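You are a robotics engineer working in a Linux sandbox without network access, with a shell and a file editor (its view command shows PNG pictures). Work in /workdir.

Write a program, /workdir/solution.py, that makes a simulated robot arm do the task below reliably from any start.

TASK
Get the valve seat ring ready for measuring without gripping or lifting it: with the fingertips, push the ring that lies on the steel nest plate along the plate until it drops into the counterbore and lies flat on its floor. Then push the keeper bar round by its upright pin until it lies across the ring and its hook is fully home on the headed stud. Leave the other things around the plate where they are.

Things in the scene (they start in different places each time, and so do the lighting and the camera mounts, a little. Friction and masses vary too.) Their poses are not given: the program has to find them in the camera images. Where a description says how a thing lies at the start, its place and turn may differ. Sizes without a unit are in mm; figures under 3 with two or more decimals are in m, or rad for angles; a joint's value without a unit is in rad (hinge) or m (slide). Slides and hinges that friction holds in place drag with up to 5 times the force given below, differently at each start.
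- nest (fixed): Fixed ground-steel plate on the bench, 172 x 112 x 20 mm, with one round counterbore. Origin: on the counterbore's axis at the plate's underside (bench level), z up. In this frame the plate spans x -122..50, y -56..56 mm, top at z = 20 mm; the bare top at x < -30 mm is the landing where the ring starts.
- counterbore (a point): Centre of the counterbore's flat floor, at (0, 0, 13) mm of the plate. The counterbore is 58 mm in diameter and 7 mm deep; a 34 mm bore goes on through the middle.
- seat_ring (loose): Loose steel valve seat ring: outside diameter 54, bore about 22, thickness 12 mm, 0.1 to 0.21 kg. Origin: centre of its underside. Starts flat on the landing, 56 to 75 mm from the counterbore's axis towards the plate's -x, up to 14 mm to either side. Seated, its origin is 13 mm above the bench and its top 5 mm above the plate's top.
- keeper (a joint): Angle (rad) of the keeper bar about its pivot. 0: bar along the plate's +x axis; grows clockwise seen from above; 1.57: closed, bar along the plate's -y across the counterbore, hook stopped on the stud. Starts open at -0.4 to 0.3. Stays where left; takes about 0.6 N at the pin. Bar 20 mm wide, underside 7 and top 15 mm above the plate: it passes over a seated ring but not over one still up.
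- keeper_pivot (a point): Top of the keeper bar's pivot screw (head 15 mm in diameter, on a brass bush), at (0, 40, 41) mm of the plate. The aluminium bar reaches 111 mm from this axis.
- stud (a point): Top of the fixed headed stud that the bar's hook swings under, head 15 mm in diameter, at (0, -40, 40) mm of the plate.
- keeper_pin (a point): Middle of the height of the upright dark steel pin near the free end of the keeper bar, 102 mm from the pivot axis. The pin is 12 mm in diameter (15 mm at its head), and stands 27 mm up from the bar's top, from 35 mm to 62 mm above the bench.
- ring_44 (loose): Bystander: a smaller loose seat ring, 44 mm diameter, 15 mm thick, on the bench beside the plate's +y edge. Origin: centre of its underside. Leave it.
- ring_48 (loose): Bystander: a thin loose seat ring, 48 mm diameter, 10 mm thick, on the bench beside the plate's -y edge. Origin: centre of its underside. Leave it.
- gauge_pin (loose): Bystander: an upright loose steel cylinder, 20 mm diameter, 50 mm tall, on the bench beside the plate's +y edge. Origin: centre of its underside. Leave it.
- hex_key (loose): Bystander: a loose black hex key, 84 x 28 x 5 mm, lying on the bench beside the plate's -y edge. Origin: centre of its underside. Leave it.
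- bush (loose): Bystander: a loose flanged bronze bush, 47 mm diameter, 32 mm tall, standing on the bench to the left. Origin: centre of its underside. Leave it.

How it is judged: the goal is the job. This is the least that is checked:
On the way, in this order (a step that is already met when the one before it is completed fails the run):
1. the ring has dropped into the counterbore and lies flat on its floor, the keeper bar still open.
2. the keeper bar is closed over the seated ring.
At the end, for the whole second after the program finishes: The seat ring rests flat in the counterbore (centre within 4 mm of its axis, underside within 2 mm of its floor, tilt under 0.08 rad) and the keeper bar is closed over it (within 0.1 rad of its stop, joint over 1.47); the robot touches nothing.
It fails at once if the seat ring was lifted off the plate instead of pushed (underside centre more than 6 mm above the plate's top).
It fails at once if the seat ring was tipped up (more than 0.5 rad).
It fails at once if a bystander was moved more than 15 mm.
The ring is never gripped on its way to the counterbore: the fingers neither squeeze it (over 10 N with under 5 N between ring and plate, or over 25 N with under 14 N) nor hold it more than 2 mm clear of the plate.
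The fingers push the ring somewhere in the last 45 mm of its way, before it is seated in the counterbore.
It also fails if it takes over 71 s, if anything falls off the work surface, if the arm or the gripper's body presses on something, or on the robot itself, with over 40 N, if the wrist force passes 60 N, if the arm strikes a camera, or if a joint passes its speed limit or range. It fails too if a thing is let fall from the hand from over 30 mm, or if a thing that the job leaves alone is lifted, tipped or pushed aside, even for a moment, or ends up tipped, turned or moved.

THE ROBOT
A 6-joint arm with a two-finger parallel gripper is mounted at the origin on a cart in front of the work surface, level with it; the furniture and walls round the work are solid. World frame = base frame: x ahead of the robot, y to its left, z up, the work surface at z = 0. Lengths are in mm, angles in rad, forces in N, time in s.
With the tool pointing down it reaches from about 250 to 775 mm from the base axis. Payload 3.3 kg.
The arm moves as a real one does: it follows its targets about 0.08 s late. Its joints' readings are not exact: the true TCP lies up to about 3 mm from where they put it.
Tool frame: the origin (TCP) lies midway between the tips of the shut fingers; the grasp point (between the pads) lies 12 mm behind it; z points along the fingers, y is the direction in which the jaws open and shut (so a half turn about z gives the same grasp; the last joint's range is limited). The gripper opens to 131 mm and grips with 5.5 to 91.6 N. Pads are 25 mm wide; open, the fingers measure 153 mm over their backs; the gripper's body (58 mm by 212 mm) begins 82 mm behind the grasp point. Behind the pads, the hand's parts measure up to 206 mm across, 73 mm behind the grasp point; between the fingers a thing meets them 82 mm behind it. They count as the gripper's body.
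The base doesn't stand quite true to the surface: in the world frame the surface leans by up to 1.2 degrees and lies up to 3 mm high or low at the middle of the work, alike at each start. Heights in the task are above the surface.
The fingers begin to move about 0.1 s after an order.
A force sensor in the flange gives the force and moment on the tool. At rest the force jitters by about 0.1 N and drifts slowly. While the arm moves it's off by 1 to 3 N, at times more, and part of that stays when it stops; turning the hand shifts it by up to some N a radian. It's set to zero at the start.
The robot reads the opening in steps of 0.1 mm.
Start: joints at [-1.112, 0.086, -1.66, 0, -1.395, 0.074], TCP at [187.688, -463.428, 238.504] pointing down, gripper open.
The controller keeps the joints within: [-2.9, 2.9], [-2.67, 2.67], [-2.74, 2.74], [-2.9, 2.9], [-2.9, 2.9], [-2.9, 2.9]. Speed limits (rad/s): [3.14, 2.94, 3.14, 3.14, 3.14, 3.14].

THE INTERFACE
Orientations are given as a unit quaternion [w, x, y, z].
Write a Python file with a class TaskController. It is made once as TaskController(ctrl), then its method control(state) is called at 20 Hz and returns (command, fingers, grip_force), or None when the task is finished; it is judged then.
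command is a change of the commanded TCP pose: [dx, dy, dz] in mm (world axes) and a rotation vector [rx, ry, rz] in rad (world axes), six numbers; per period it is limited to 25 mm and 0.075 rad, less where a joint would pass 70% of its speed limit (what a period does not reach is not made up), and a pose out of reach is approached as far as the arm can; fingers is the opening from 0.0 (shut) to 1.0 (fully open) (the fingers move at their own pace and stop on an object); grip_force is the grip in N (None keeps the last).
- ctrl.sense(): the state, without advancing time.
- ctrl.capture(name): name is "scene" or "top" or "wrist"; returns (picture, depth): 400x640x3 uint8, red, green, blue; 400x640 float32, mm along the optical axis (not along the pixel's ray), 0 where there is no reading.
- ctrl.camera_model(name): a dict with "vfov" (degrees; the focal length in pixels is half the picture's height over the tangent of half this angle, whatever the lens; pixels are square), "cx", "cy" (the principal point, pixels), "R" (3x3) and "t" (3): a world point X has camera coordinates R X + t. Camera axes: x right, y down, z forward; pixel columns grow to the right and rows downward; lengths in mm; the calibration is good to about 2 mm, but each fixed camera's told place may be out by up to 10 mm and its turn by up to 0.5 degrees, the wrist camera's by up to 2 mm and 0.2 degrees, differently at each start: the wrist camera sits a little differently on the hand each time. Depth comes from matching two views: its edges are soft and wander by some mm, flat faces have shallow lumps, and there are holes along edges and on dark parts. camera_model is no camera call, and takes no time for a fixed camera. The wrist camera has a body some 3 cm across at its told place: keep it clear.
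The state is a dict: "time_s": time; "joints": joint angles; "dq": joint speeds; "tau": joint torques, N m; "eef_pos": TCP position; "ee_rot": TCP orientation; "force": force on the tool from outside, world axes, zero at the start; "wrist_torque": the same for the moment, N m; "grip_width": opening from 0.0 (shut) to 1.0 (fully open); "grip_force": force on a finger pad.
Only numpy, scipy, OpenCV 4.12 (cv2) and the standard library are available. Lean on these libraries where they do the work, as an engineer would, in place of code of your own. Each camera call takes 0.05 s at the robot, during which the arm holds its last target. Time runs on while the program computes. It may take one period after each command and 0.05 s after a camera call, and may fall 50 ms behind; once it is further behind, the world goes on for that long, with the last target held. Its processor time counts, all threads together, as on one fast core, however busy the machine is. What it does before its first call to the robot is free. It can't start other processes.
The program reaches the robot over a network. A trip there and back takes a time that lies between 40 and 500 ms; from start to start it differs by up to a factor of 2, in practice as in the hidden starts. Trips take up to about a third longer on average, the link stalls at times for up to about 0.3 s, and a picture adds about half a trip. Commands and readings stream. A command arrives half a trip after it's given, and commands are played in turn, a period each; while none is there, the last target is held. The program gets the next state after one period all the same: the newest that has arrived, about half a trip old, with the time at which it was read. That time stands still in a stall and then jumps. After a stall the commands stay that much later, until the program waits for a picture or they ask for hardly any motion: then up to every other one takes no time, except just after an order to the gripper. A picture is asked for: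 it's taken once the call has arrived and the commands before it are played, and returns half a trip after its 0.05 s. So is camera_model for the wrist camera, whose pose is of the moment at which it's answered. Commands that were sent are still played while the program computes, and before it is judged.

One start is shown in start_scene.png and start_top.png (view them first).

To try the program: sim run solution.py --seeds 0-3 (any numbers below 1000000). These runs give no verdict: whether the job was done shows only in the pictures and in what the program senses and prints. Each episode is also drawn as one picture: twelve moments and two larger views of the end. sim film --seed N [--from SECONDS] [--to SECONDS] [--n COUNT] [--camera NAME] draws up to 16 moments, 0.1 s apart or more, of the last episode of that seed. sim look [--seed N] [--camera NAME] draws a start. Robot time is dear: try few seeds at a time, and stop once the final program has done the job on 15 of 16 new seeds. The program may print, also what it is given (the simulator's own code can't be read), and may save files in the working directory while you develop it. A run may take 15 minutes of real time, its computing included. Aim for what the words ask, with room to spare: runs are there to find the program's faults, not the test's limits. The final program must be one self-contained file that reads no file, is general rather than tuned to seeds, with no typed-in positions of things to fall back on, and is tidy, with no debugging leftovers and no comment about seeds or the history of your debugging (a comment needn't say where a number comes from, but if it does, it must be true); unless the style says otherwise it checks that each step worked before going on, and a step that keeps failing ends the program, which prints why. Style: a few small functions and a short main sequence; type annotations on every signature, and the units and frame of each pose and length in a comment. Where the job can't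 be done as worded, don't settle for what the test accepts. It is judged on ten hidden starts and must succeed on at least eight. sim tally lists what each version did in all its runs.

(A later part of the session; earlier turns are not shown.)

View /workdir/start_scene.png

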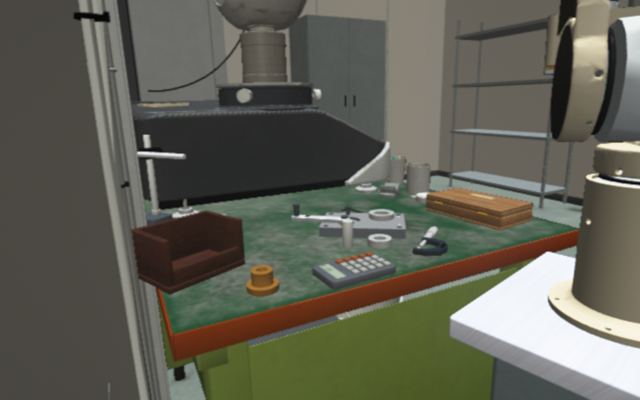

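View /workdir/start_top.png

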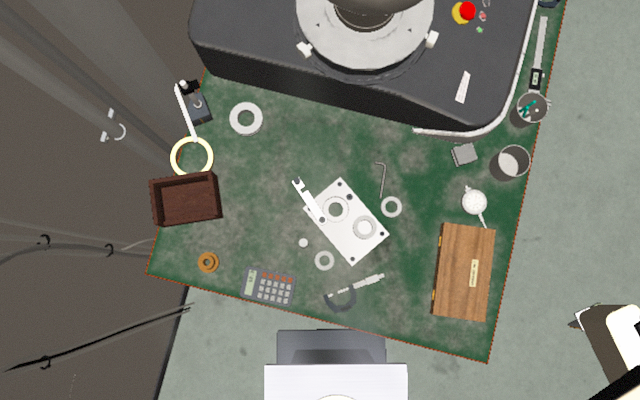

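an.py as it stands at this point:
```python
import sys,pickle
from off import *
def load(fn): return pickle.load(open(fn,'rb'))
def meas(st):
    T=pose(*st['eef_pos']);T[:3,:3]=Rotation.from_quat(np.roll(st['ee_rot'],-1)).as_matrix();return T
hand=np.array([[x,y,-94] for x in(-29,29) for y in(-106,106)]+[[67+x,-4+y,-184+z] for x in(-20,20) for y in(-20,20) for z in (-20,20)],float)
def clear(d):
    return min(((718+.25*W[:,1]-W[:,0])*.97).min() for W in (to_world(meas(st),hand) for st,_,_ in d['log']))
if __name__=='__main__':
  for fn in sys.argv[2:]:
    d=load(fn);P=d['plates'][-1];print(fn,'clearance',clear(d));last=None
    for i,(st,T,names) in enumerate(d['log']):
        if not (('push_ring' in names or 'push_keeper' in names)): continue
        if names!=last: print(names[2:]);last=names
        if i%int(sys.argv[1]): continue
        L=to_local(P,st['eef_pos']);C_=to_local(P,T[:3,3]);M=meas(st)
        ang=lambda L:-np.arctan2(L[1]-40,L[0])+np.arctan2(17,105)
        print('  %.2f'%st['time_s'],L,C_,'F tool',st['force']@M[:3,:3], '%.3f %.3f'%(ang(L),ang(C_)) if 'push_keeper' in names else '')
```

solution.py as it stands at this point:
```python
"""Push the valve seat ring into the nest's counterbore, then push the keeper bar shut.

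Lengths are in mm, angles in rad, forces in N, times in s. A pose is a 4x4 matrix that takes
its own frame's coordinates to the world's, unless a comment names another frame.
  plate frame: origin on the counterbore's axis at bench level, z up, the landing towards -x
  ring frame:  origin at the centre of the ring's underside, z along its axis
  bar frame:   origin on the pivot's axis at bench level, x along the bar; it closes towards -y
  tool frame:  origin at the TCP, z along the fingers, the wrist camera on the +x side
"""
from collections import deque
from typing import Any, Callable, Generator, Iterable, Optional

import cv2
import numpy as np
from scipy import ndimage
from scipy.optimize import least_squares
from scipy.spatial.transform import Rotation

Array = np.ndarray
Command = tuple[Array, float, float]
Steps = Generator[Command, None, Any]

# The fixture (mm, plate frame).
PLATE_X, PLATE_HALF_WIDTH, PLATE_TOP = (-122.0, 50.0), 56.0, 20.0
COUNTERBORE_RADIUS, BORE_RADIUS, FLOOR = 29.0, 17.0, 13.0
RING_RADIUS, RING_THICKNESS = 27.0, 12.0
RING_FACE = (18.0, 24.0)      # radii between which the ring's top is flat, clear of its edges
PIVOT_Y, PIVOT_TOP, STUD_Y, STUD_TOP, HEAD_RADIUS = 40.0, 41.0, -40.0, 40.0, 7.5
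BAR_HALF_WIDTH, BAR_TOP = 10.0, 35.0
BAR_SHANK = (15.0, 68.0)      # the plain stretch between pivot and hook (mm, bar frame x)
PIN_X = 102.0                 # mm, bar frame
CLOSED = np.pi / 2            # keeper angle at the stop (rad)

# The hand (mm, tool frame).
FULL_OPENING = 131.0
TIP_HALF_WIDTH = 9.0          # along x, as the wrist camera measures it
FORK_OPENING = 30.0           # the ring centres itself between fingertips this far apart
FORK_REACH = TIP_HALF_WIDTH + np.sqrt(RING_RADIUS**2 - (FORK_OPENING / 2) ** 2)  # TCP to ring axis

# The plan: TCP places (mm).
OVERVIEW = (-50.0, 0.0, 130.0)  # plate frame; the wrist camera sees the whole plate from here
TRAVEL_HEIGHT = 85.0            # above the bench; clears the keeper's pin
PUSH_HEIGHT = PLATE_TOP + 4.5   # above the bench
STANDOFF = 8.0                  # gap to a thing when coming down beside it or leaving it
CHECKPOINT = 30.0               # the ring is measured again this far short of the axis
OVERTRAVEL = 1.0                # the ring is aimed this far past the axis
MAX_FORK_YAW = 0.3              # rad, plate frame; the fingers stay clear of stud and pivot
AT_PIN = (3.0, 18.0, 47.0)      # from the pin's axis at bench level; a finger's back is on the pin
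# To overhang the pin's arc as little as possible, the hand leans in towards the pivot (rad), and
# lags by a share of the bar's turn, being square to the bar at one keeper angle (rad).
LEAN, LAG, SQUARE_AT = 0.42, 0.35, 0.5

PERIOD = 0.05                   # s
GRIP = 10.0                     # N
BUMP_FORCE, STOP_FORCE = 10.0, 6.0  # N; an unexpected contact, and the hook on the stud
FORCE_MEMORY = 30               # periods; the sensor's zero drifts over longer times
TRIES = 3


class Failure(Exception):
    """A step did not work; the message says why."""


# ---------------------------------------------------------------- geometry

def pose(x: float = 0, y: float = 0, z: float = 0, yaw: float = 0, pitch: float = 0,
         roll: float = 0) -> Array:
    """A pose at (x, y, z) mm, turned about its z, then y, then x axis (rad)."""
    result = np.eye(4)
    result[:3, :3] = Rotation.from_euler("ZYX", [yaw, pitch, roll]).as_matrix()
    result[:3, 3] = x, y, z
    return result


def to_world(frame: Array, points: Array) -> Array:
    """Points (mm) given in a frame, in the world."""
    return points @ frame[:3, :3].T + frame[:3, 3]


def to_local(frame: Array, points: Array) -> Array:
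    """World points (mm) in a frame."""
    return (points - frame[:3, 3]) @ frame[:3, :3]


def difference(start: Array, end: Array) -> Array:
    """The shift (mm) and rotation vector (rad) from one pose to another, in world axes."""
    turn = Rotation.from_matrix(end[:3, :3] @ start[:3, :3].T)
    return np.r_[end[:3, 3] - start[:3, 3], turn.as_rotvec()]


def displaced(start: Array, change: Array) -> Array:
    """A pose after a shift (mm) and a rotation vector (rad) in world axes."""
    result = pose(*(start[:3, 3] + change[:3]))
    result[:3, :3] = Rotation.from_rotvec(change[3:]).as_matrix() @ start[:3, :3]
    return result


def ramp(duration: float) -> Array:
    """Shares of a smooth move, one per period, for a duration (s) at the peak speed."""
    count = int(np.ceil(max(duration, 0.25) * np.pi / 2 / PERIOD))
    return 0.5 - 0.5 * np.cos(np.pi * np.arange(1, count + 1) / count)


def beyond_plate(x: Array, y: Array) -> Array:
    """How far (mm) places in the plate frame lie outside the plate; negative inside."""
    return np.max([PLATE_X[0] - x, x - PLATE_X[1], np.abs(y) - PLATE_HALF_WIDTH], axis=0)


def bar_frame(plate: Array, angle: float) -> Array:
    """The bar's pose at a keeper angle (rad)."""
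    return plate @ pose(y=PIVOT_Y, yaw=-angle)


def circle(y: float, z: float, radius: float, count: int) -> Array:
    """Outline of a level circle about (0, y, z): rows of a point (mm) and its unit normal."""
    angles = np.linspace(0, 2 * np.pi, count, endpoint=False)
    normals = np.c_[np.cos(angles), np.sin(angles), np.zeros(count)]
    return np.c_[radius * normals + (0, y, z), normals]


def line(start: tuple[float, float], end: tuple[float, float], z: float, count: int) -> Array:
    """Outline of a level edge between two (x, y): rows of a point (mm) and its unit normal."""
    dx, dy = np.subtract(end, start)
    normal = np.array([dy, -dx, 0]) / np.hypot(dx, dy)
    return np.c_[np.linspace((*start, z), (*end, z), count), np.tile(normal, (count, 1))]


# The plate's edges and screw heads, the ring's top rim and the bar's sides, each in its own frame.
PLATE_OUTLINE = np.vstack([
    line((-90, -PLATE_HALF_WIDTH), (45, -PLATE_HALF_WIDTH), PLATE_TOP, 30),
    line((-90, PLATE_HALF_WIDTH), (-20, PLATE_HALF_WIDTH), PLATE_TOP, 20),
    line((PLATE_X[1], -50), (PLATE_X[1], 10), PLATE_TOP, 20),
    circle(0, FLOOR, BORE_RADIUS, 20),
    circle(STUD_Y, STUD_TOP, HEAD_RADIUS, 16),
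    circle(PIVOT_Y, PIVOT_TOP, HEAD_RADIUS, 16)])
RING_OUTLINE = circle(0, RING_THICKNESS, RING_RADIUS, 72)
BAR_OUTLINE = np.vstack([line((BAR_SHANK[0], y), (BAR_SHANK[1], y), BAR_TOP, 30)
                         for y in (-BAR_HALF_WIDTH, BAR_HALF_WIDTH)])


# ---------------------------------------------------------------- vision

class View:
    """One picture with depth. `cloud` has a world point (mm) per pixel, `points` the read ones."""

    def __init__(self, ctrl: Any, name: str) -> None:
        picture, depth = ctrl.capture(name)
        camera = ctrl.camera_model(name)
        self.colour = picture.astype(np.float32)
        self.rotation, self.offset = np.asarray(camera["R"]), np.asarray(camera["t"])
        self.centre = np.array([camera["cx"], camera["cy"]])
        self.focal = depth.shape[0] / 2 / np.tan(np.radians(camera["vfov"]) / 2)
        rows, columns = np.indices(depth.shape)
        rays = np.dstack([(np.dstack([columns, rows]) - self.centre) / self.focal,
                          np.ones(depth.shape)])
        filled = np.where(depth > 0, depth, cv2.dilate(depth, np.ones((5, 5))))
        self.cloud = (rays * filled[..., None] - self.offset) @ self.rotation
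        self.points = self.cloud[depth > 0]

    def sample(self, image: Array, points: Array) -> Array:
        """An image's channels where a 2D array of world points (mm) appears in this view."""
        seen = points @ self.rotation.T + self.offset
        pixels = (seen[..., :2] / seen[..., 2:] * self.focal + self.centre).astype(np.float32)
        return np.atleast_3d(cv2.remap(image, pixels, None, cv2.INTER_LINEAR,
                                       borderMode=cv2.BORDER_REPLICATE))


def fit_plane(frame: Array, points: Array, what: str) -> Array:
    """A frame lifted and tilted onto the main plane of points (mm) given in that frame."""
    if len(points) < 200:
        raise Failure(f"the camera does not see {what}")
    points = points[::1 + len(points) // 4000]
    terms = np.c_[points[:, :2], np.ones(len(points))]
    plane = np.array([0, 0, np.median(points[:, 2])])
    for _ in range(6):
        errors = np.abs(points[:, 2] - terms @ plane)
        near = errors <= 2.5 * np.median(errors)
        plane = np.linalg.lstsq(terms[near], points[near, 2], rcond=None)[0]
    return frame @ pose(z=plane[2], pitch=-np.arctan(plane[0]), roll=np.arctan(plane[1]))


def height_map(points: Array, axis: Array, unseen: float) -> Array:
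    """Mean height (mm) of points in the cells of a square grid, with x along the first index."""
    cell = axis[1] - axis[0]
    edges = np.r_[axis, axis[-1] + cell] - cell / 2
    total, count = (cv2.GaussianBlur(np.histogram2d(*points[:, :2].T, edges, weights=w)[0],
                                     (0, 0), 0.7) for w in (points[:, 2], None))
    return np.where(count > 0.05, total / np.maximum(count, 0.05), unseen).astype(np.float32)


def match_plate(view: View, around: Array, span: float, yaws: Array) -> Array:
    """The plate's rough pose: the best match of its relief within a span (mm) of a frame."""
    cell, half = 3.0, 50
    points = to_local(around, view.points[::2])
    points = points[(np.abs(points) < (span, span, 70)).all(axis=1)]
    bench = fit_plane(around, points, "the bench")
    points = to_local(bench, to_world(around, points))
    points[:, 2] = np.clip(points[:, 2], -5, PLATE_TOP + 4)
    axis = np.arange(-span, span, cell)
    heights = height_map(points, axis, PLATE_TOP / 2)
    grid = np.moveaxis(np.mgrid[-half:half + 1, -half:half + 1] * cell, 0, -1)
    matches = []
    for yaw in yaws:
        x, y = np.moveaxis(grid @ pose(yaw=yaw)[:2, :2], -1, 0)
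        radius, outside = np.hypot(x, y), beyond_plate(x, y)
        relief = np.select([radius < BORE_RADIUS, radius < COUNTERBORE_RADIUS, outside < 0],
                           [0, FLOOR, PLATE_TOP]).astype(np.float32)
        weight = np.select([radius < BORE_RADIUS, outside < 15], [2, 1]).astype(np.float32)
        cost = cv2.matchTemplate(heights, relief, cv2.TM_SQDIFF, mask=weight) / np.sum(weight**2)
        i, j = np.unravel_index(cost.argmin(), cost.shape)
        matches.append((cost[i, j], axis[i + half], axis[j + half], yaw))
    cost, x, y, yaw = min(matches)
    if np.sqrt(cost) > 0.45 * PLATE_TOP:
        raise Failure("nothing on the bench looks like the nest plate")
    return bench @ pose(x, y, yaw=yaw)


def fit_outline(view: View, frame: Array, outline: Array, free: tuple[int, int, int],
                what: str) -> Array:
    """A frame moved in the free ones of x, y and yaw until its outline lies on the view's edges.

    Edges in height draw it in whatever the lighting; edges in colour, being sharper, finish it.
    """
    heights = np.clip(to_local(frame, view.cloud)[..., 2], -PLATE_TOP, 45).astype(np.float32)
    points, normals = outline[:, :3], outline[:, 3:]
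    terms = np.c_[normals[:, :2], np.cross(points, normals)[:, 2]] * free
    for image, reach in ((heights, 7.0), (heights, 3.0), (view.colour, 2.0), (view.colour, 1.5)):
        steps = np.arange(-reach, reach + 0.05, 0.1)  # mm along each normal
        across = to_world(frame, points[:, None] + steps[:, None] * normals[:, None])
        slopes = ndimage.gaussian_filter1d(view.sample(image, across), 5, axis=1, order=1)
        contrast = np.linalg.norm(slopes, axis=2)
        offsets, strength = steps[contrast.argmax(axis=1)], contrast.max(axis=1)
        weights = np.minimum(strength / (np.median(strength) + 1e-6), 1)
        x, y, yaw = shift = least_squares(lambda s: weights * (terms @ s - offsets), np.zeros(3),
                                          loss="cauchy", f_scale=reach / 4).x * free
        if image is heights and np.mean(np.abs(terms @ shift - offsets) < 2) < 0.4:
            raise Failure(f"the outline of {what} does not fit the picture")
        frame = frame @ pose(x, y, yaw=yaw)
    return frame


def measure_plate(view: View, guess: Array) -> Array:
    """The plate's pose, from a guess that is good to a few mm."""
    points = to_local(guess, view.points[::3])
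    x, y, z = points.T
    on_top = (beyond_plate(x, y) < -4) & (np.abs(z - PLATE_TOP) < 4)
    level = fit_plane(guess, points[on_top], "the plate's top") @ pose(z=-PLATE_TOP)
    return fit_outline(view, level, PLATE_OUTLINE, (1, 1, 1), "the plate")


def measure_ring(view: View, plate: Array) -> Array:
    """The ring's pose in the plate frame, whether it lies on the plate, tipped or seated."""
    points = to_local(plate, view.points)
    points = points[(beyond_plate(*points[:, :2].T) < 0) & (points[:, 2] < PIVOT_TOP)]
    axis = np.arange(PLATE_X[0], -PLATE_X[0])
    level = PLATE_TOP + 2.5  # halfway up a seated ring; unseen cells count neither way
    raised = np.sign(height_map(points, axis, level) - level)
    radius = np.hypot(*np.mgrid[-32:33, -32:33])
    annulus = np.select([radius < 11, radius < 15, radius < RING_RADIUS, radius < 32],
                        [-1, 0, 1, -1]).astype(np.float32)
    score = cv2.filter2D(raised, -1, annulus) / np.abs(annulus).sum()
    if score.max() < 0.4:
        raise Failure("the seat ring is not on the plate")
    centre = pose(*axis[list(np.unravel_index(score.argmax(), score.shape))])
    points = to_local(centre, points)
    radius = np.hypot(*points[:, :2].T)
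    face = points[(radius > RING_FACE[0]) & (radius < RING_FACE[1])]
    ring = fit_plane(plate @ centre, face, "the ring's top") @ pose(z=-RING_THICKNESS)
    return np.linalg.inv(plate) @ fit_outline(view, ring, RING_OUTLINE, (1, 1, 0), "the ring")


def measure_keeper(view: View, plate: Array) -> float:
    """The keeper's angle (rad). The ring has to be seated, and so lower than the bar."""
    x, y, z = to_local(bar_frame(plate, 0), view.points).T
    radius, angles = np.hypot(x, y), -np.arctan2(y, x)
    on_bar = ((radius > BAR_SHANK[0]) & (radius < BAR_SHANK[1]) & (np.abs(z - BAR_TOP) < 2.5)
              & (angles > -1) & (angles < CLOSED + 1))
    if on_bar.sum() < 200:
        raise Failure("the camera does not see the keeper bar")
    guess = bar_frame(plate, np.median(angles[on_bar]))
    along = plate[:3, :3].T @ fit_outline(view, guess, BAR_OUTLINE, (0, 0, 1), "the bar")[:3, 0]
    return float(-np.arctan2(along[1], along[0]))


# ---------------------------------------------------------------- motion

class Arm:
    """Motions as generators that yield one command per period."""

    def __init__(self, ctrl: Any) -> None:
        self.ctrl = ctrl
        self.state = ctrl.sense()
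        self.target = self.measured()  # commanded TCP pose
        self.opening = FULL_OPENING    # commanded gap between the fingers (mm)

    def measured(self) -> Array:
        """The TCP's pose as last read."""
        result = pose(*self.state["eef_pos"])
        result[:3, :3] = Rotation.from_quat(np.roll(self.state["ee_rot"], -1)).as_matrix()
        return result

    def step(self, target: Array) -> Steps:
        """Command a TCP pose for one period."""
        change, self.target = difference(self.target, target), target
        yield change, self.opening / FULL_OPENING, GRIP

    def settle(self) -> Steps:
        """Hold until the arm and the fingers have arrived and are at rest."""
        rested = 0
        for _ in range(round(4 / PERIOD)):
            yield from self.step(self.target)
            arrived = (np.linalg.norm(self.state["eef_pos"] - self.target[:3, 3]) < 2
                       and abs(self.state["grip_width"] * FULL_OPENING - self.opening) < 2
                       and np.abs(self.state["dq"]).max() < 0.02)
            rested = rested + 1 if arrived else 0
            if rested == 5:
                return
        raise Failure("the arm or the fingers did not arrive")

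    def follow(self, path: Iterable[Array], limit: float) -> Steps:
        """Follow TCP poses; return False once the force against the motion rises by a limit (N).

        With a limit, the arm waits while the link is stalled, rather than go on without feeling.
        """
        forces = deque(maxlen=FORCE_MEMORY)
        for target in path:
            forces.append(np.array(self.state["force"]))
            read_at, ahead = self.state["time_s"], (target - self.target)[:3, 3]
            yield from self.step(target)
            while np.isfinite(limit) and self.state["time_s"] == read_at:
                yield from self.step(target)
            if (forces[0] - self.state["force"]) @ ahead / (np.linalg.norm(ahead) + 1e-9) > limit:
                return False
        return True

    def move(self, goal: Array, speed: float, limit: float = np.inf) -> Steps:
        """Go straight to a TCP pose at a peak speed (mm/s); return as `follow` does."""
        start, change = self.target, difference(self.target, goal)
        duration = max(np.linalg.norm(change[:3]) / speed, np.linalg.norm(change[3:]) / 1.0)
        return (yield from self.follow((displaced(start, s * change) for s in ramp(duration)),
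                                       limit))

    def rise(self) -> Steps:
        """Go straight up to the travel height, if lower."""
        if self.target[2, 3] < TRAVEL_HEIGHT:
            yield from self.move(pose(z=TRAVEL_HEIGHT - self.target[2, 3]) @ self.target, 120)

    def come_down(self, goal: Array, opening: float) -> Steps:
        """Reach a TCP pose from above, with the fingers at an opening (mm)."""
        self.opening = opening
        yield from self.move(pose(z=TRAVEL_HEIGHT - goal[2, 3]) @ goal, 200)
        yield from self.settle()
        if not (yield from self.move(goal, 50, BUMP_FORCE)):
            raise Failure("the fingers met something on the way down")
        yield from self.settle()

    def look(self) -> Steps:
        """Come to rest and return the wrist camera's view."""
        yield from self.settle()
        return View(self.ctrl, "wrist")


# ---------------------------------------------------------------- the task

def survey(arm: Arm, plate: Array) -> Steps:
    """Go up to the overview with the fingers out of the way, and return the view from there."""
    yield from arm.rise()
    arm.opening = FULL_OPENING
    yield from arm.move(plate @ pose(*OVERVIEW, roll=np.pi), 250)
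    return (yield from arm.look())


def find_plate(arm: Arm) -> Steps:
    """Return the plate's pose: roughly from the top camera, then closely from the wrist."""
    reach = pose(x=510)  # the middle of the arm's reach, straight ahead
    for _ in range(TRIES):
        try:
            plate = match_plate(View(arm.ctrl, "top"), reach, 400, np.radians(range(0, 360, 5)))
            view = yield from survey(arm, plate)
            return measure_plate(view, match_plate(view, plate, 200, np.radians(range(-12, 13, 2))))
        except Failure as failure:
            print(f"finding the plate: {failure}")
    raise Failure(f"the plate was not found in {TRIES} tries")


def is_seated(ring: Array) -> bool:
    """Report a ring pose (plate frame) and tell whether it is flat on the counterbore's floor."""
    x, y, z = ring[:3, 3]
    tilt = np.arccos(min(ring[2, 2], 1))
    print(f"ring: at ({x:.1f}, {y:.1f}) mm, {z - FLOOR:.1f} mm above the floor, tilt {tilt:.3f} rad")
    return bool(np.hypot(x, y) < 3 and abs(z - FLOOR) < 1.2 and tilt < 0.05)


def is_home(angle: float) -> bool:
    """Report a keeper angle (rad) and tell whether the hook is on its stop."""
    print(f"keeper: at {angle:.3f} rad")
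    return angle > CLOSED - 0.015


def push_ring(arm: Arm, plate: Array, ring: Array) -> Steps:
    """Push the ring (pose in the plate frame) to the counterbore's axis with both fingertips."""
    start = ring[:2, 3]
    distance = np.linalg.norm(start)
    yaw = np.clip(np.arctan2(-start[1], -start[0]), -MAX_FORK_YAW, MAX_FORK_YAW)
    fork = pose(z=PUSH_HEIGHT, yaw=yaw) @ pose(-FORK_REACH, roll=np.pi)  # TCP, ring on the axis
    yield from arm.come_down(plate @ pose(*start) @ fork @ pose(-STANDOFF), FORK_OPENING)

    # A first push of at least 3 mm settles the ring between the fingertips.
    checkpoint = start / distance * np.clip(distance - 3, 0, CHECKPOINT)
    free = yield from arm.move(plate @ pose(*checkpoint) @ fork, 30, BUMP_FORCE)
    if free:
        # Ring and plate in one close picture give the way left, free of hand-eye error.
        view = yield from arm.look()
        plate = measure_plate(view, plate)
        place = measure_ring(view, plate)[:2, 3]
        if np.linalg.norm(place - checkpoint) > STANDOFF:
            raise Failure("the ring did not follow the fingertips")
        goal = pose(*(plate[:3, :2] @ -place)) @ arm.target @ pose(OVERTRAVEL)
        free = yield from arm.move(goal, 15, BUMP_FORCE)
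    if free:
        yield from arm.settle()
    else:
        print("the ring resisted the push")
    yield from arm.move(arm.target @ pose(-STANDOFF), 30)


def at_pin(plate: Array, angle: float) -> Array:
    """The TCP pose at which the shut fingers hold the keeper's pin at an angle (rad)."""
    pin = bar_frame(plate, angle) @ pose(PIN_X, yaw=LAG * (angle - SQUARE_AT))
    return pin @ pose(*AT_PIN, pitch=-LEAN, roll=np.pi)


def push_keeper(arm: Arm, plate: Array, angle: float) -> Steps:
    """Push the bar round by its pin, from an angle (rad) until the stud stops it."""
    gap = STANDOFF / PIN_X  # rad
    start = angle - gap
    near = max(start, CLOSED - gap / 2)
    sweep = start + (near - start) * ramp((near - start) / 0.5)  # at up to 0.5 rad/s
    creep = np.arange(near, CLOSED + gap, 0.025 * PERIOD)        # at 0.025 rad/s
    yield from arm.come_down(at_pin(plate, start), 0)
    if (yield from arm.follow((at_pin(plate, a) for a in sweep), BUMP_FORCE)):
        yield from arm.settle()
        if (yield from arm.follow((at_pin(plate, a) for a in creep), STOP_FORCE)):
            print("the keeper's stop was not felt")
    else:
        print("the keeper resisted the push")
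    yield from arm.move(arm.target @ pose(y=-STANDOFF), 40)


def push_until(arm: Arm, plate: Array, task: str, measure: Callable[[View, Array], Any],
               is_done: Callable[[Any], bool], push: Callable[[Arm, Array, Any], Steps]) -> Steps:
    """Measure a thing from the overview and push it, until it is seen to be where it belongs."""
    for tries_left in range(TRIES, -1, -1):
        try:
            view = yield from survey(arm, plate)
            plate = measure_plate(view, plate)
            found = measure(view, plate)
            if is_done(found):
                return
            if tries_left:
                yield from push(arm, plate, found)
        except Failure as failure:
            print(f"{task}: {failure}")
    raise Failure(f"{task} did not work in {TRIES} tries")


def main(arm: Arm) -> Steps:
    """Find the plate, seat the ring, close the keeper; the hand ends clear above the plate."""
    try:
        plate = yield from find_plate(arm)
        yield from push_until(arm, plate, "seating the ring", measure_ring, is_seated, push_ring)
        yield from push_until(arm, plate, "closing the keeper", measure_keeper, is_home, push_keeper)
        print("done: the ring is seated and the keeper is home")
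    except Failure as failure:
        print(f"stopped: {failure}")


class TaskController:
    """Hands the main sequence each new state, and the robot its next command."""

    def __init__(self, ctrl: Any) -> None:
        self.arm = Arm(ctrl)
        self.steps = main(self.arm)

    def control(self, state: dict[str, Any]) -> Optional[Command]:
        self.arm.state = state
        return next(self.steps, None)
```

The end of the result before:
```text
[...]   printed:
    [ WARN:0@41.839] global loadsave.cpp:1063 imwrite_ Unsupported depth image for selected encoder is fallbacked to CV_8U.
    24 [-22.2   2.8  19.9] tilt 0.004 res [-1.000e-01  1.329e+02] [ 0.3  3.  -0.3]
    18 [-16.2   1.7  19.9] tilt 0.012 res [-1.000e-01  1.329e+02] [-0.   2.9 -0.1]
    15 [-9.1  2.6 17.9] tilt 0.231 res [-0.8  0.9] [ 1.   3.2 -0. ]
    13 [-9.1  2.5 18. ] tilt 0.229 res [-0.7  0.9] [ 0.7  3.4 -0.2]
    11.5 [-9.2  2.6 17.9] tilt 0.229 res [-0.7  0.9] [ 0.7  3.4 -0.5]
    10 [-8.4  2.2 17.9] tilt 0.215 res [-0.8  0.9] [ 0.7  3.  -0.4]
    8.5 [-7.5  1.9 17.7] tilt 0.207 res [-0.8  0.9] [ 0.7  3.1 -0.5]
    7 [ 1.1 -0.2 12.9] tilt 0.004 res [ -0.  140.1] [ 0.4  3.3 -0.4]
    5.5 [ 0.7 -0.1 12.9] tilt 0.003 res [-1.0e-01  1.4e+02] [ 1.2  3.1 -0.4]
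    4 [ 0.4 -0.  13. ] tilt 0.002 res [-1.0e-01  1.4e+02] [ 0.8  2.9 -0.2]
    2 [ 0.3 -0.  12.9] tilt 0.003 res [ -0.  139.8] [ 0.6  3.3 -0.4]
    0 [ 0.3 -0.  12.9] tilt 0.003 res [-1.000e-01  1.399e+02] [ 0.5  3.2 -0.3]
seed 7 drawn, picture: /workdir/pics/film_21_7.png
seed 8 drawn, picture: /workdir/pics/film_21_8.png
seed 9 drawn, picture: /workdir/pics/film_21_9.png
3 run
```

```bash
cd /workdir; python3 - <<'E'
s=open('solution.py').read()
a=s.index("    centre = pose(*axis[list(");b=s.index("def measure_keeper")
s=s[:a]+'''    ring = plate @ pose(*axis[list(np.unravel_index(score.argmax(), score.shape))])
    points = to_world(plate, points)
    for _ in range(2):  # a tipped ring's face is only picked out well the second time
        local = to_local(ring, points)
        radius = np.hypot(*local[:, :2].T)
        face = local[(radius > RING_FACE[0]) & (radius < RING_FACE[1])]
        ring = fit_plane(ring, face, "the ring's top") @ pose(z=-RING_THICKNESS)
        ring = fit_outline(view, ring, RING_OUTLINE, (1, 1, 0), "the ring")
    return np.linalg.inv(plate) @ ring


'''+s[b:]
open('solution.py','w').write(s)
E
cat > an5.py <<'E'
from an import *
for fn in sorted(glob.glob('log_*.pkl')):
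    d=load(fn);P=d['plates'][0];print(fn)
    for w in d['views'][1:6]:
        v=View(C(w),'');p=measure_plate(v,P);r=measure_ring(v,p)
        L=to_local(p@r,v.points); q=np.hypot(L[:,0],L[:,1]); res=L[(q>19)&(q<23)&(L[:,2]<18),2]-12
        print('  ',r[:3,3],'%.3f'%np.arccos(min(1,r[2,2])),np.percentile(res,[15,85]))
E
python3 an5.py; cat solution.py; awk 'length>100' solution.py
```

```text
log_216928732.pkl
   [-78.14   2.91  19.88] 0.008 [-0.66  0.76]
   [-33.57   2.57  19.96] 0.001 [-0.64  0.69]
   [-1.43  0.01 12.89] 0.008 [-0.68  0.83]
   [-1.52 -0.01 12.9 ] 0.010 [-0.72  0.98]
log_216929953.pkl
   [-78.87 -14.73  19.87] 0.004 [-0.57  0.83]
   [-33.42  -5.9   19.93] 0.004 [-0.62  0.71]
   [ 0.12  0.52 12.82] 0.003 [-0.71  0.85]
   [ 0.02  0.49 12.99] 0.003 [-0.68  1.11]
log_217116768.pkl
   [-74.89  -6.44  19.88] 0.005 [-0.65  0.73]
   [-74.79  -6.35  19.85] 0.006 [-0.67  0.76]
   [-28.07  -2.09  19.96] 0.001 [-0.63  0.68]
   [-0.48 -0.09 12.96] 0.005 [-0.7   0.83]
   [-0.44  0.04 12.98] 0.004 [-0.64  0.83]
log_217117804.pkl
   [-58.95  -9.25  19.96] 0.007 [-0.7   0.75]
   [-58.8   -9.21  19.85] 0.004 [-0.7   0.73]
   [-29.33  -3.8   19.95] 0.001 [-0.63  0.65]
   [-0.7  -0.45 12.83] 0.003 [-0.67  0.82]
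   [-0.71 -0.51 12.92] 0.008 [-0.69  0.77]
log_217118178.pkl
   [-73.72  14.63  19.84] 0.007 [-0.69  0.77]
   [-73.68  14.61  19.85] 0.006 [-0.72  0.78]
   [-30.21   5.18  19.95] 0.003 [-0.65  0.7 ]
   [-1.01 -0.45 12.9 ] 0.005 [-0.63  0.8 ]
   [-0.93 -0.41 12.96] 0.008 [-0.68  0.77]
log_217123223.pkl
   [-77.39   3.01  19.93] 0.008 [-0.69  0.72]
   [-77.48   3.03  19.89] 0.003 [-0.68  0.75]
   [-28.63   1.88  19.95] 0.001 [-0.62  0.64]
   [-0.3  -0.06 12.97] 0.002 [-0.72  0.81]
   [-0.24 -0.12 12.96] 0.003 [-0.74  0.77]
log_217263263.pkl
   [-75.05  -2.25  19.96] 0.003 [-0.71  0.77]
   [-74.95  -2.25  19.95] 0.001 [-0.64  0.82]
   [-30.29   0.12  20.01] 0.001 [-0.62  0.69]
   [-3.09  0.46 12.96] 0.004 [-0.86  0.81]
   [-2.98  0.73 12.91] 0.009 [-0.73  0.75]
log_217289395.pkl
   [-56.47   3.71  20.04] 0.005 [-0.7   0.75]
   [-56.41   3.74  20.  ] 0.006 [-0.63  0.81]
   [-29.77   1.93  20.  ] 0.003 [-0.59  0.64]
   [-9.37  2.23 18.04] 0.230 [-0.71  0.75]
   [-0.5   0.13 12.98] 0.001 [-0.63  0.67]
"""Push the valve seat ring into the nest's counterbore, then push the keeper bar shut.

Lengths are in mm, angles in rad, forces in N, times in s. A pose is a 4x4 matrix that takes
its own frame's coordinates to the world's, unless a comment names another frame.
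  plate frame: origin on the counterbore's axis at bench level, z up, the landing towards -x
  ring frame:  origin at the centre of the ring's underside, z along its axis
  bar frame:   origin on the pivot's axis at bench level, x along the bar; it closes towards -y
  tool frame:  origin at the TCP, z along the fingers, the wrist camera on the +x side
"""
from collections import deque
from typing import Any, Callable, Generator, Iterable, Optional

import cv2
import numpy as np
from scipy import ndimage
from scipy.optimize import least_squares
from scipy.spatial.transform import Rotation

Array = np.ndarray
Command = tuple[Array, float, float]
Steps = Generator[Command, None, Any]

# The fixture (mm, plate frame).
PLATE_X, PLATE_HALF_WIDTH, PLATE_TOP = (-122.0, 50.0), 56.0, 20.0
COUNTERBORE_RADIUS, BORE_RADIUS, FLOOR = 29.0, 17.0, 13.0
RING_RADIUS, RING_THICKNESS = 27.0, 12.0
RING_FACE = (18.0, 24.0)      # radii between which the ring's top is flat, clear of its edges
PIVOT_Y, PIVOT_TOP, STUD_Y, STUD_TOP, HEAD_RADIUS = 40.0, 41.0, -40.0, 40.0, 7.5
BAR_HALF_WIDTH, BAR_TOP = 10.0, 35.0
BAR_SHANK = (15.0, 68.0)      # the plain stretch between pivot and hook (mm, bar frame x)
PIN_X = 102.0                 # mm, bar frame
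CLOSED = np.pi / 2            # keeper angle at the stop (rad)

# The hand (mm, tool frame).
FULL_OPENING = 131.0
TIP_HALF_WIDTH = 9.0          # along x, as the wrist camera measures it
FORK_OPENING = 30.0           # the ring centres itself between fingertips this far apart
FORK_REACH = TIP_HALF_WIDTH + np.sqrt(RING_RADIUS**2 - (FORK_OPENING / 2) ** 2)  # TCP to ring axis

# The plan: TCP places (mm).
OVERVIEW = (-50.0, 0.0, 130.0)  # plate frame; the wrist camera sees the whole plate from here
TRAVEL_HEIGHT = 85.0            # above the bench; clears the keeper's pin
PUSH_HEIGHT = PLATE_TOP + 4.5   # above the bench
STANDOFF = 8.0                  # gap to a thing when coming down beside it or leaving it
CHECKPOINT = 30.0               # the ring is measured again this far short of the axis
OVERTRAVEL = 1.0                # the ring is aimed this far past the axis
MAX_FORK_YAW = 0.3              # rad, plate frame; the fingers stay clear of stud and pivot
AT_PIN = (3.0, 18.0, 47.0)      # from the pin's axis at bench level; a finger's back is on the pin
# To overhang the pin's arc as little as possible, the hand leans in towards the pivot (rad), and
# lags by a share of the bar's turn, being square to the bar at one keeper angle (rad).
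LEAN, LAG, SQUARE_AT = 0.42, 0.35, 0.5

PERIOD = 0.05                   # s
GRIP = 10.0                     # N
BUMP_FORCE, STOP_FORCE = 10.0, 6.0  # N; an unexpected contact, and the hook on the stud
FORCE_MEMORY = 30               # periods; the sensor's zero drifts over longer times
TRIES = 3


class Failure(Exception):
    """A step did not work; the message says why."""


# ---------------------------------------------------------------- geometry

def pose(x: float = 0, y: float = 0, z: float = 0, yaw: float = 0, pitch: float = 0,
         roll: float = 0) -> Array:
    """A pose at (x, y, z) mm, turned about its z, then y, then x axis (rad)."""
    result = np.eye(4)
    result[:3, :3] = Rotation.from_euler("ZYX", [yaw, pitch, roll]).as_matrix()
    result[:3, 3] = x, y, z
    return result


def to_world(frame: Array, points: Array) -> Array:
    """Points (mm) given in a frame, in the world."""
    return points @ frame[:3, :3].T + frame[:3, 3]


def to_local(frame: Array, points: Array) -> Array:
    """World points (mm) in a frame."""
    return (points - frame[:3, 3]) @ frame[:3, :3]


def difference(start: Array, end: Array) -> Array:
    """The shift (mm) and rotation vector (rad) from one pose to another, in world axes."""
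    turn = Rotation.from_matrix(end[:3, :3] @ start[:3, :3].T)
    return np.r_[end[:3, 3] - start[:3, 3], turn.as_rotvec()]


def displaced(start: Array, change: Array) -> Array:
    """A pose after a shift (mm) and a rotation vector (rad) in world axes."""
    result = pose(*(start[:3, 3] + change[:3]))
    result[:3, :3] = Rotation.from_rotvec(change[3:]).as_matrix() @ start[:3, :3]
    return result


def ramp(duration: float) -> Array:
    """Shares of a smooth move, one per period, for a duration (s) at the peak speed."""
    count = int(np.ceil(max(duration, 0.25) * np.pi / 2 / PERIOD))
    return 0.5 - 0.5 * np.cos(np.pi * np.arange(1, count + 1) / count)


def beyond_plate(x: Array, y: Array) -> Array:
    """How far (mm) places in the plate frame lie outside the plate; negative inside."""
    return np.max([PLATE_X[0] - x, x - PLATE_X[1], np.abs(y) - PLATE_HALF_WIDTH], axis=0)


def bar_frame(plate: Array, angle: float) -> Array:
    """The bar's pose at a keeper angle (rad)."""
    return plate @ pose(y=PIVOT_Y, yaw=-angle)


def circle(y: float, z: float, radius: float, count: int) -> Array:
    """Outline of a level circle about (0, y, z): rows of a point (mm) and its unit normal."""
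    angles = np.linspace(0, 2 * np.pi, count, endpoint=False)
    normals = np.c_[np.cos(angles), np.sin(angles), np.zeros(count)]
    return np.c_[radius * normals + (0, y, z), normals]


def line(start: tuple[float, float], end: tuple[float, float], z: float, count: int) -> Array:
    """Outline of a level edge between two (x, y): rows of a point (mm) and its unit normal."""
    dx, dy = np.subtract(end, start)
    normal = np.array([dy, -dx, 0]) / np.hypot(dx, dy)
    return np.c_[np.linspace((*start, z), (*end, z), count), np.tile(normal, (count, 1))]


# The plate's edges and screw heads, the ring's top rim and the bar's sides, each in its own frame.
PLATE_OUTLINE = np.vstack([
    line((-90, -PLATE_HALF_WIDTH), (45, -PLATE_HALF_WIDTH), PLATE_TOP, 30),
    line((-90, PLATE_HALF_WIDTH), (-20, PLATE_HALF_WIDTH), PLATE_TOP, 20),
    line((PLATE_X[1], -50), (PLATE_X[1], 10), PLATE_TOP, 20),
    circle(0, FLOOR, BORE_RADIUS, 20),
    circle(STUD_Y, STUD_TOP, HEAD_RADIUS, 16),
    circle(PIVOT_Y, PIVOT_TOP, HEAD_RADIUS, 16)])
RING_OUTLINE = circle(0, RING_THICKNESS, RING_RADIUS, 72)
BAR_OUTLINE = np.vstack([line((BAR_SHANK[0], y), (BAR_SHANK[1], y), BAR_TOP, 30)
                         for y in (-BAR_HALF_WIDTH, BAR_HALF_WIDTH)])


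# ---------------------------------------------------------------- vision

class View:
    """One picture with depth. `cloud` has a world point (mm) per pixel, `points` the read ones."""

    def __init__(self, ctrl: Any, name: str) -> None:
        picture, depth = ctrl.capture(name)
        camera = ctrl.camera_model(name)
        self.colour = picture.astype(np.float32)
        self.rotation, self.offset = np.asarray(camera["R"]), np.asarray(camera["t"])
        self.centre = np.array([camera["cx"], camera["cy"]])
        self.focal = depth.shape[0] / 2 / np.tan(np.radians(camera["vfov"]) / 2)
        rows, columns = np.indices(depth.shape)
        rays = np.dstack([(np.dstack([columns, rows]) - self.centre) / self.focal,
                          np.ones(depth.shape)])
        filled = np.where(depth > 0, depth, cv2.dilate(depth, np.ones((5, 5))))
        self.cloud = (rays * filled[..., None] - self.offset) @ self.rotation
        self.points = self.cloud[depth > 0]

    def sample(self, image: Array, points: Array) -> Array:
        """An image's channels where a 2D array of world points (mm) appears in this view."""
        seen = points @ self.rotation.T + self.offset
        pixels = (seen[..., :2] / seen[..., 2:] * self.focal + self.centre).astype(np.float32)
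        return np.atleast_3d(cv2.remap(image, pixels, None, cv2.INTER_LINEAR,
                                       borderMode=cv2.BORDER_REPLICATE))


def fit_plane(frame: Array, points: Array, what: str) -> Array:
    """A frame lifted and tilted onto the main plane of points (mm) given in that frame."""
    if len(points) < 200:
        raise Failure(f"the camera does not see {what}")
    points = points[::1 + len(points) // 4000]
    terms = np.c_[points[:, :2], np.ones(len(points))]
    plane = np.array([0, 0, np.median(points[:, 2])])
    for _ in range(6):
        errors = np.abs(points[:, 2] - terms @ plane)
        near = errors <= 2.5 * np.median(errors)
        plane = np.linalg.lstsq(terms[near], points[near, 2], rcond=None)[0]
    return frame @ pose(z=plane[2], pitch=-np.arctan(plane[0]), roll=np.arctan(plane[1]))


def height_map(points: Array, axis: Array, unseen: float) -> Array:
    """Mean height (mm) of points in the cells of a square grid, with x along the first index."""
    cell = axis[1] - axis[0]
    edges = np.r_[axis, axis[-1] + cell] - cell / 2
    total, count = (cv2.GaussianBlur(np.histogram2d(*points[:, :2].T, edges, weights=w)[0],
                                     (0, 0), 0.7) for w in (points[:, 2], None))
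    return np.where(count > 0.05, total / np.maximum(count, 0.05), unseen).astype(np.float32)


def match_plate(view: View, around: Array, span: float, yaws: Array) -> Array:
    """The plate's rough pose: the best match of its relief within a span (mm) of a frame."""
    cell, half = 3.0, 50
    points = to_local(around, view.points[::2])
    points = points[(np.abs(points) < (span, span, 70)).all(axis=1)]
    bench = fit_plane(around, points, "the bench")
    points = to_local(bench, to_world(around, points))
    points[:, 2] = np.clip(points[:, 2], -5, PLATE_TOP + 4)
    axis = np.arange(-span, span, cell)
    heights = height_map(points, axis, PLATE_TOP / 2)
    grid = np.moveaxis(np.mgrid[-half:half + 1, -half:half + 1] * cell, 0, -1)
    matches = []
    for yaw in yaws:
        x, y = np.moveaxis(grid @ pose(yaw=yaw)[:2, :2], -1, 0)
        radius, outside = np.hypot(x, y), beyond_plate(x, y)
        relief = np.select([radius < BORE_RADIUS, radius < COUNTERBORE_RADIUS, outside < 0],
                           [0, FLOOR, PLATE_TOP]).astype(np.float32)
        weight = np.select([radius < BORE_RADIUS, outside < 15], [2, 1]).astype(np.float32)
        cost = cv2.matchTemplate(heights, relief, cv2.TM_SQDIFF, mask=weight) / np.sum(weight**2)
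        i, j = np.unravel_index(cost.argmin(), cost.shape)
        matches.append((cost[i, j], axis[i + half], axis[j + half], yaw))
    cost, x, y, yaw = min(matches)
    if np.sqrt(cost) > 0.45 * PLATE_TOP:
        raise Failure("nothing on the bench looks like the nest plate")
    return bench @ pose(x, y, yaw=yaw)


def fit_outline(view: View, frame: Array, outline: Array, free: tuple[int, int, int],
                what: str) -> Array:
    """A frame moved in the free ones of x, y and yaw until its outline lies on the view's edges.

    Edges in height draw it in whatever the lighting; edges in colour, being sharper, finish it.
    """
    heights = np.clip(to_local(frame, view.cloud)[..., 2], -PLATE_TOP, 45).astype(np.float32)
    points, normals = outline[:, :3], outline[:, 3:]
    terms = np.c_[normals[:, :2], np.cross(points, normals)[:, 2]] * free
    for image, reach in ((heights, 7.0), (heights, 3.0), (view.colour, 2.0), (view.colour, 1.5)):
        steps = np.arange(-reach, reach + 0.05, 0.1)  # mm along each normal
        across = to_world(frame, points[:, None] + steps[:, None] * normals[:, None])
        slopes = ndimage.gaussian_filter1d(view.sample(image, across), 5, axis=1, order=1)
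        contrast = np.linalg.norm(slopes, axis=2)
        offsets, strength = steps[contrast.argmax(axis=1)], contrast.max(axis=1)
        weights = np.minimum(strength / (np.median(strength) + 1e-6), 1)
        x, y, yaw = shift = least_squares(lambda s: weights * (terms @ s - offsets), np.zeros(3),
                                          loss="cauchy", f_scale=reach / 4).x * free
        if image is heights and np.mean(np.abs(terms @ shift - offsets) < 2) < 0.4:
            raise Failure(f"the outline of {what} does not fit the picture")
        frame = frame @ pose(x, y, yaw=yaw)
    return frame


def measure_plate(view: View, guess: Array) -> Array:
    """The plate's pose, from a guess that is good to a few mm."""
    points = to_local(guess, view.points[::3])
    x, y, z = points.T
    on_top = (beyond_plate(x, y) < -4) & (np.abs(z - PLATE_TOP) < 4)
    level = fit_plane(guess, points[on_top], "the plate's top") @ pose(z=-PLATE_TOP)
    return fit_outline(view, level, PLATE_OUTLINE, (1, 1, 1), "the plate")


def measure_ring(view: View, plate: Array) -> Array:
    """The ring's pose in the plate frame, whether it lies on the plate, tipped or seated."""
    points = to_local(plate, view.points)
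    points = points[(beyond_plate(*points[:, :2].T) < 0) & (points[:, 2] < PIVOT_TOP)]
    axis = np.arange(PLATE_X[0], -PLATE_X[0])
    level = PLATE_TOP + 2.5  # halfway up a seated ring; unseen cells count neither way
    raised = np.sign(height_map(points, axis, level) - level)
    radius = np.hypot(*np.mgrid[-32:33, -32:33])
    annulus = np.select([radius < 11, radius < 15, radius < RING_RADIUS, radius < 32],
                        [-1, 0, 1, -1]).astype(np.float32)
    score = cv2.filter2D(raised, -1, annulus) / np.abs(annulus).sum()
    if score.max() < 0.4:
        raise Failure("the seat ring is not on the plate")
    ring = plate @ pose(*axis[list(np.unravel_index(score.argmax(), score.shape))])
    points = to_world(plate, points)
    for _ in range(2):  # a tipped ring's face is only picked out well the second time
        local = to_local(ring, points)
        radius = np.hypot(*local[:, :2].T)
        face = local[(radius > RING_FACE[0]) & (radius < RING_FACE[1])]
        ring = fit_plane(ring, face, "the ring's top") @ pose(z=-RING_THICKNESS)
        ring = fit_outline(view, ring, RING_OUTLINE, (1, 1, 0), "the ring")
    return np.linalg.inv(plate) @ ring


def measure_keeper(view: View, plate: Array) -> float:
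    """The keeper's angle (rad). The ring has to be seated, and so lower than the bar."""
    x, y, z = to_local(bar_frame(plate, 0), view.points).T
    radius, angles = np.hypot(x, y), -np.arctan2(y, x)
    on_bar = ((radius > BAR_SHANK[0]) & (radius < BAR_SHANK[1]) & (np.abs(z - BAR_TOP) < 2.5)
              & (angles > -1) & (angles < CLOSED + 1))
    if on_bar.sum() < 200:
        raise Failure("the camera does not see the keeper bar")
    guess = bar_frame(plate, np.median(angles[on_bar]))
    along = plate[:3, :3].T @ fit_outline(view, guess, BAR_OUTLINE, (0, 0, 1), "the bar")[:3, 0]
    return float(-np.arctan2(along[1], along[0]))


# ---------------------------------------------------------------- motion

class Arm:
    """Motions as generators that yield one command per period."""

    def __init__(self, ctrl: Any) -> None:
        self.ctrl = ctrl
        self.state = ctrl.sense()
        self.target = self.measured()  # commanded TCP pose
        self.opening = FULL_OPENING    # commanded gap between the fingers (mm)

    def measured(self) -> Array:
        """The TCP's pose as last read."""
        result = pose(*self.state["eef_pos"])
        result[:3, :3] = Rotation.from_quat(np.roll(self.state["ee_rot"], -1)).as_matrix()
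        return result

    def step(self, target: Array) -> Steps:
        """Command a TCP pose for one period."""
        change, self.target = difference(self.target, target), target
        yield change, self.opening / FULL_OPENING, GRIP

    def settle(self) -> Steps:
        """Hold until the arm and the fingers have arrived and are at rest."""
        rested = 0
        for _ in range(round(4 / PERIOD)):
            yield from self.step(self.target)
            arrived = (np.linalg.norm(self.state["eef_pos"] - self.target[:3, 3]) < 2
                       and abs(self.state["grip_width"] * FULL_OPENING - self.opening) < 2
                       and np.abs(self.state["dq"]).max() < 0.02)
            rested = rested + 1 if arrived else 0
            if rested == 5:
                return
        raise Failure("the arm or the fingers did not arrive")

    def follow(self, path: Iterable[Array], limit: float) -> Steps:
        """Follow TCP poses; return False once the force against the motion rises by a limit (N).

        With a limit, the arm waits while the link is stalled, rather than go on without feeling.
        """
        forces = deque(maxlen=FORCE_MEMORY)
        for target in path:
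            forces.append(np.array(self.state["force"]))
            read_at, ahead = self.state["time_s"], (target - self.target)[:3, 3]
            yield from self.step(target)
            while np.isfinite(limit) and self.state["time_s"] == read_at:
                yield from self.step(target)
            if (forces[0] - self.state["force"]) @ ahead / (np.linalg.norm(ahead) + 1e-9) > limit:
                return False
        return True

    def move(self, goal: Array, speed: float, limit: float = np.inf) -> Steps:
        """Go straight to a TCP pose at a peak speed (mm/s); return as `follow` does."""
        start, change = self.target, difference(self.target, goal)
        duration = max(np.linalg.norm(change[:3]) / speed, np.linalg.norm(change[3:]) / 1.0)
        return (yield from self.follow((displaced(start, s * change) for s in ramp(duration)),
                                       limit))

    def rise(self) -> Steps:
        """Go straight up to the travel height, if lower."""
        if self.target[2, 3] < TRAVEL_HEIGHT:
            yield from self.move(pose(z=TRAVEL_HEIGHT - self.target[2, 3]) @ self.target, 120)

    def come_down(self, goal: Array, opening: float) -> Steps:
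        """Reach a TCP pose from above, with the fingers at an opening (mm)."""
        self.opening = opening
        yield from self.move(pose(z=TRAVEL_HEIGHT - goal[2, 3]) @ goal, 200)
        yield from self.settle()
        if not (yield from self.move(goal, 50, BUMP_FORCE)):
            raise Failure("the fingers met something on the way down")
        yield from self.settle()

    def look(self) -> Steps:
        """Come to rest and return the wrist camera's view."""
        yield from self.settle()
        return View(self.ctrl, "wrist")


# ---------------------------------------------------------------- the task

def survey(arm: Arm, plate: Array) -> Steps:
    """Go up to the overview with the fingers out of the way, and return the view from there."""
    yield from arm.rise()
    arm.opening = FULL_OPENING
    yield from arm.move(plate @ pose(*OVERVIEW, roll=np.pi), 250)
    return (yield from arm.look())


def find_plate(arm: Arm) -> Steps:
    """Return the plate's pose: roughly from the top camera, then closely from the wrist."""
    reach = pose(x=510)  # the middle of the arm's reach, straight ahead
    for _ in range(TRIES):
        try:
            plate = match_plate(View(arm.ctrl, "top"), reach, 400, np.radians(range(0, 360, 5)))
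            view = yield from survey(arm, plate)
            return measure_plate(view, match_plate(view, plate, 200, np.radians(range(-12, 13, 2))))
        except Failure as failure:
            print(f"finding the plate: {failure}")
    raise Failure(f"the plate was not found in {TRIES} tries")


def is_seated(ring: Array) -> bool:
    """Report a ring pose (plate frame) and tell whether it is flat on the counterbore's floor."""
    x, y, z = ring[:3, 3]
    tilt = np.arccos(min(ring[2, 2], 1))
    print(f"ring: at ({x:.1f}, {y:.1f}) mm, {z - FLOOR:.1f} mm above the floor, tilt {tilt:.3f} rad")
    return bool(np.hypot(x, y) < 3 and abs(z - FLOOR) < 1.2 and tilt < 0.05)


def is_home(angle: float) -> bool:
    """Report a keeper angle (rad) and tell whether the hook is on its stop."""
    print(f"keeper: at {angle:.3f} rad")
    return angle > CLOSED - 0.015


def push_ring(arm: Arm, plate: Array, ring: Array) -> Steps:
    """Push the ring (pose in the plate frame) to the counterbore's axis with both fingertips."""
    start = ring[:2, 3]
    distance = np.linalg.norm(start)
    yaw = np.clip(np.arctan2(-start[1], -start[0]), -MAX_FORK_YAW, MAX_FORK_YAW)
    fork = pose(z=PUSH_HEIGHT, yaw=yaw) @ pose(-FORK_REACH, roll=np.pi)  # TCP, ring on the axis
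    yield from arm.come_down(plate @ pose(*start) @ fork @ pose(-STANDOFF), FORK_OPENING)

    # A first push of at least 3 mm settles the ring between the fingertips.
    checkpoint = start / distance * np.clip(distance - 3, 0, CHECKPOINT)
    free = yield from arm.move(plate @ pose(*checkpoint) @ fork, 30, BUMP_FORCE)
    if free:
        # Ring and plate in one close picture give the way left, free of hand-eye error.
        view = yield from arm.look()
        plate = measure_plate(view, plate)
        place = measure_ring(view, plate)[:2, 3]
        if np.linalg.norm(place - checkpoint) > STANDOFF:
            raise Failure("the ring did not follow the fingertips")
        goal = pose(*(plate[:3, :2] @ -place)) @ arm.target @ pose(OVERTRAVEL)
        free = yield from arm.move(goal, 15, BUMP_FORCE)
    if free:
        yield from arm.settle()
    else:
        print("the ring resisted the push")
    yield from arm.move(arm.target @ pose(-STANDOFF), 30)


def at_pin(plate: Array, angle: float) -> Array:
    """The TCP pose at which the shut fingers hold the keeper's pin at an angle (rad)."""
    pin = bar_frame(plate, angle) @ pose(PIN_X, yaw=LAG * (angle - SQUARE_AT))
    return pin @ pose(*AT_PIN, pitch=-LEAN, roll=np.pi)


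def push_keeper(arm: Arm, plate: Array, angle: float) -> Steps:
    """Push the bar round by its pin, from an angle (rad) until the stud stops it."""
    gap = STANDOFF / PIN_X  # rad
    start = angle - gap
    near = max(start, CLOSED - gap / 2)
    sweep = start + (near - start) * ramp((near - start) / 0.5)  # at up to 0.5 rad/s
    creep = np.arange(near, CLOSED + gap, 0.025 * PERIOD)        # at 0.025 rad/s
    yield from arm.come_down(at_pin(plate, start), 0)
    if (yield from arm.follow((at_pin(plate, a) for a in sweep), BUMP_FORCE)):
        yield from arm.settle()
        if (yield from arm.follow((at_pin(plate, a) for a in creep), STOP_FORCE)):
            print("the keeper's stop was not felt")
    else:
        print("the keeper resisted the push")
    yield from arm.move(arm.target @ pose(y=-STANDOFF), 40)


def push_until(arm: Arm, plate: Array, task: str, measure: Callable[[View, Array], Any],
               is_done: Callable[[Any], bool], push: Callable[[Arm, Array, Any], Steps]) -> Steps:
    """Measure a thing from the overview and push it, until it is seen to be where it belongs."""
    for tries_left in range(TRIES, -1, -1):
        try:
            view = yield from survey(arm, plate)
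            plate = measure_plate(view, plate)
            found = measure(view, plate)
            if is_done(found):
                return
            if tries_left:
                yield from push(arm, plate, found)
        except Failure as failure:
            print(f"{task}: {failure}")
    raise Failure(f"{task} did not work in {TRIES} tries")


def main(arm: Arm) -> Steps:
    """Find the plate, seat the ring, close the keeper; the hand ends clear above the plate."""
    try:
        plate = yield from find_plate(arm)
        yield from push_until(arm, plate, "seating the ring", measure_ring, is_seated, push_ring)
        yield from push_until(arm, plate, "closing the keeper", measure_keeper, is_home, push_keeper)
        print("done: the ring is seated and the keeper is home")
    except Failure as failure:
        print(f"stopped: {failure}")


class TaskController:
    """Hands the main sequence each new state, and the robot its next command."""

    def __init__(self, ctrl: Any) -> None:
        self.arm = Arm(ctrl)
        self.steps = main(self.arm)

    def control(self, state: dict[str, Any]) -> Optional[Command]:
        self.arm.state = state
        return next(self.steps, None)
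    print(f"ring: at ({x:.1f}, {y:.1f}) mm, {z - FLOOR:.1f} mm above the floor, tilt {tilt:.3f} rad")
        yield from push_until(arm, plate, "closing the keeper", measure_keeper, is_home, push_keeper)
```

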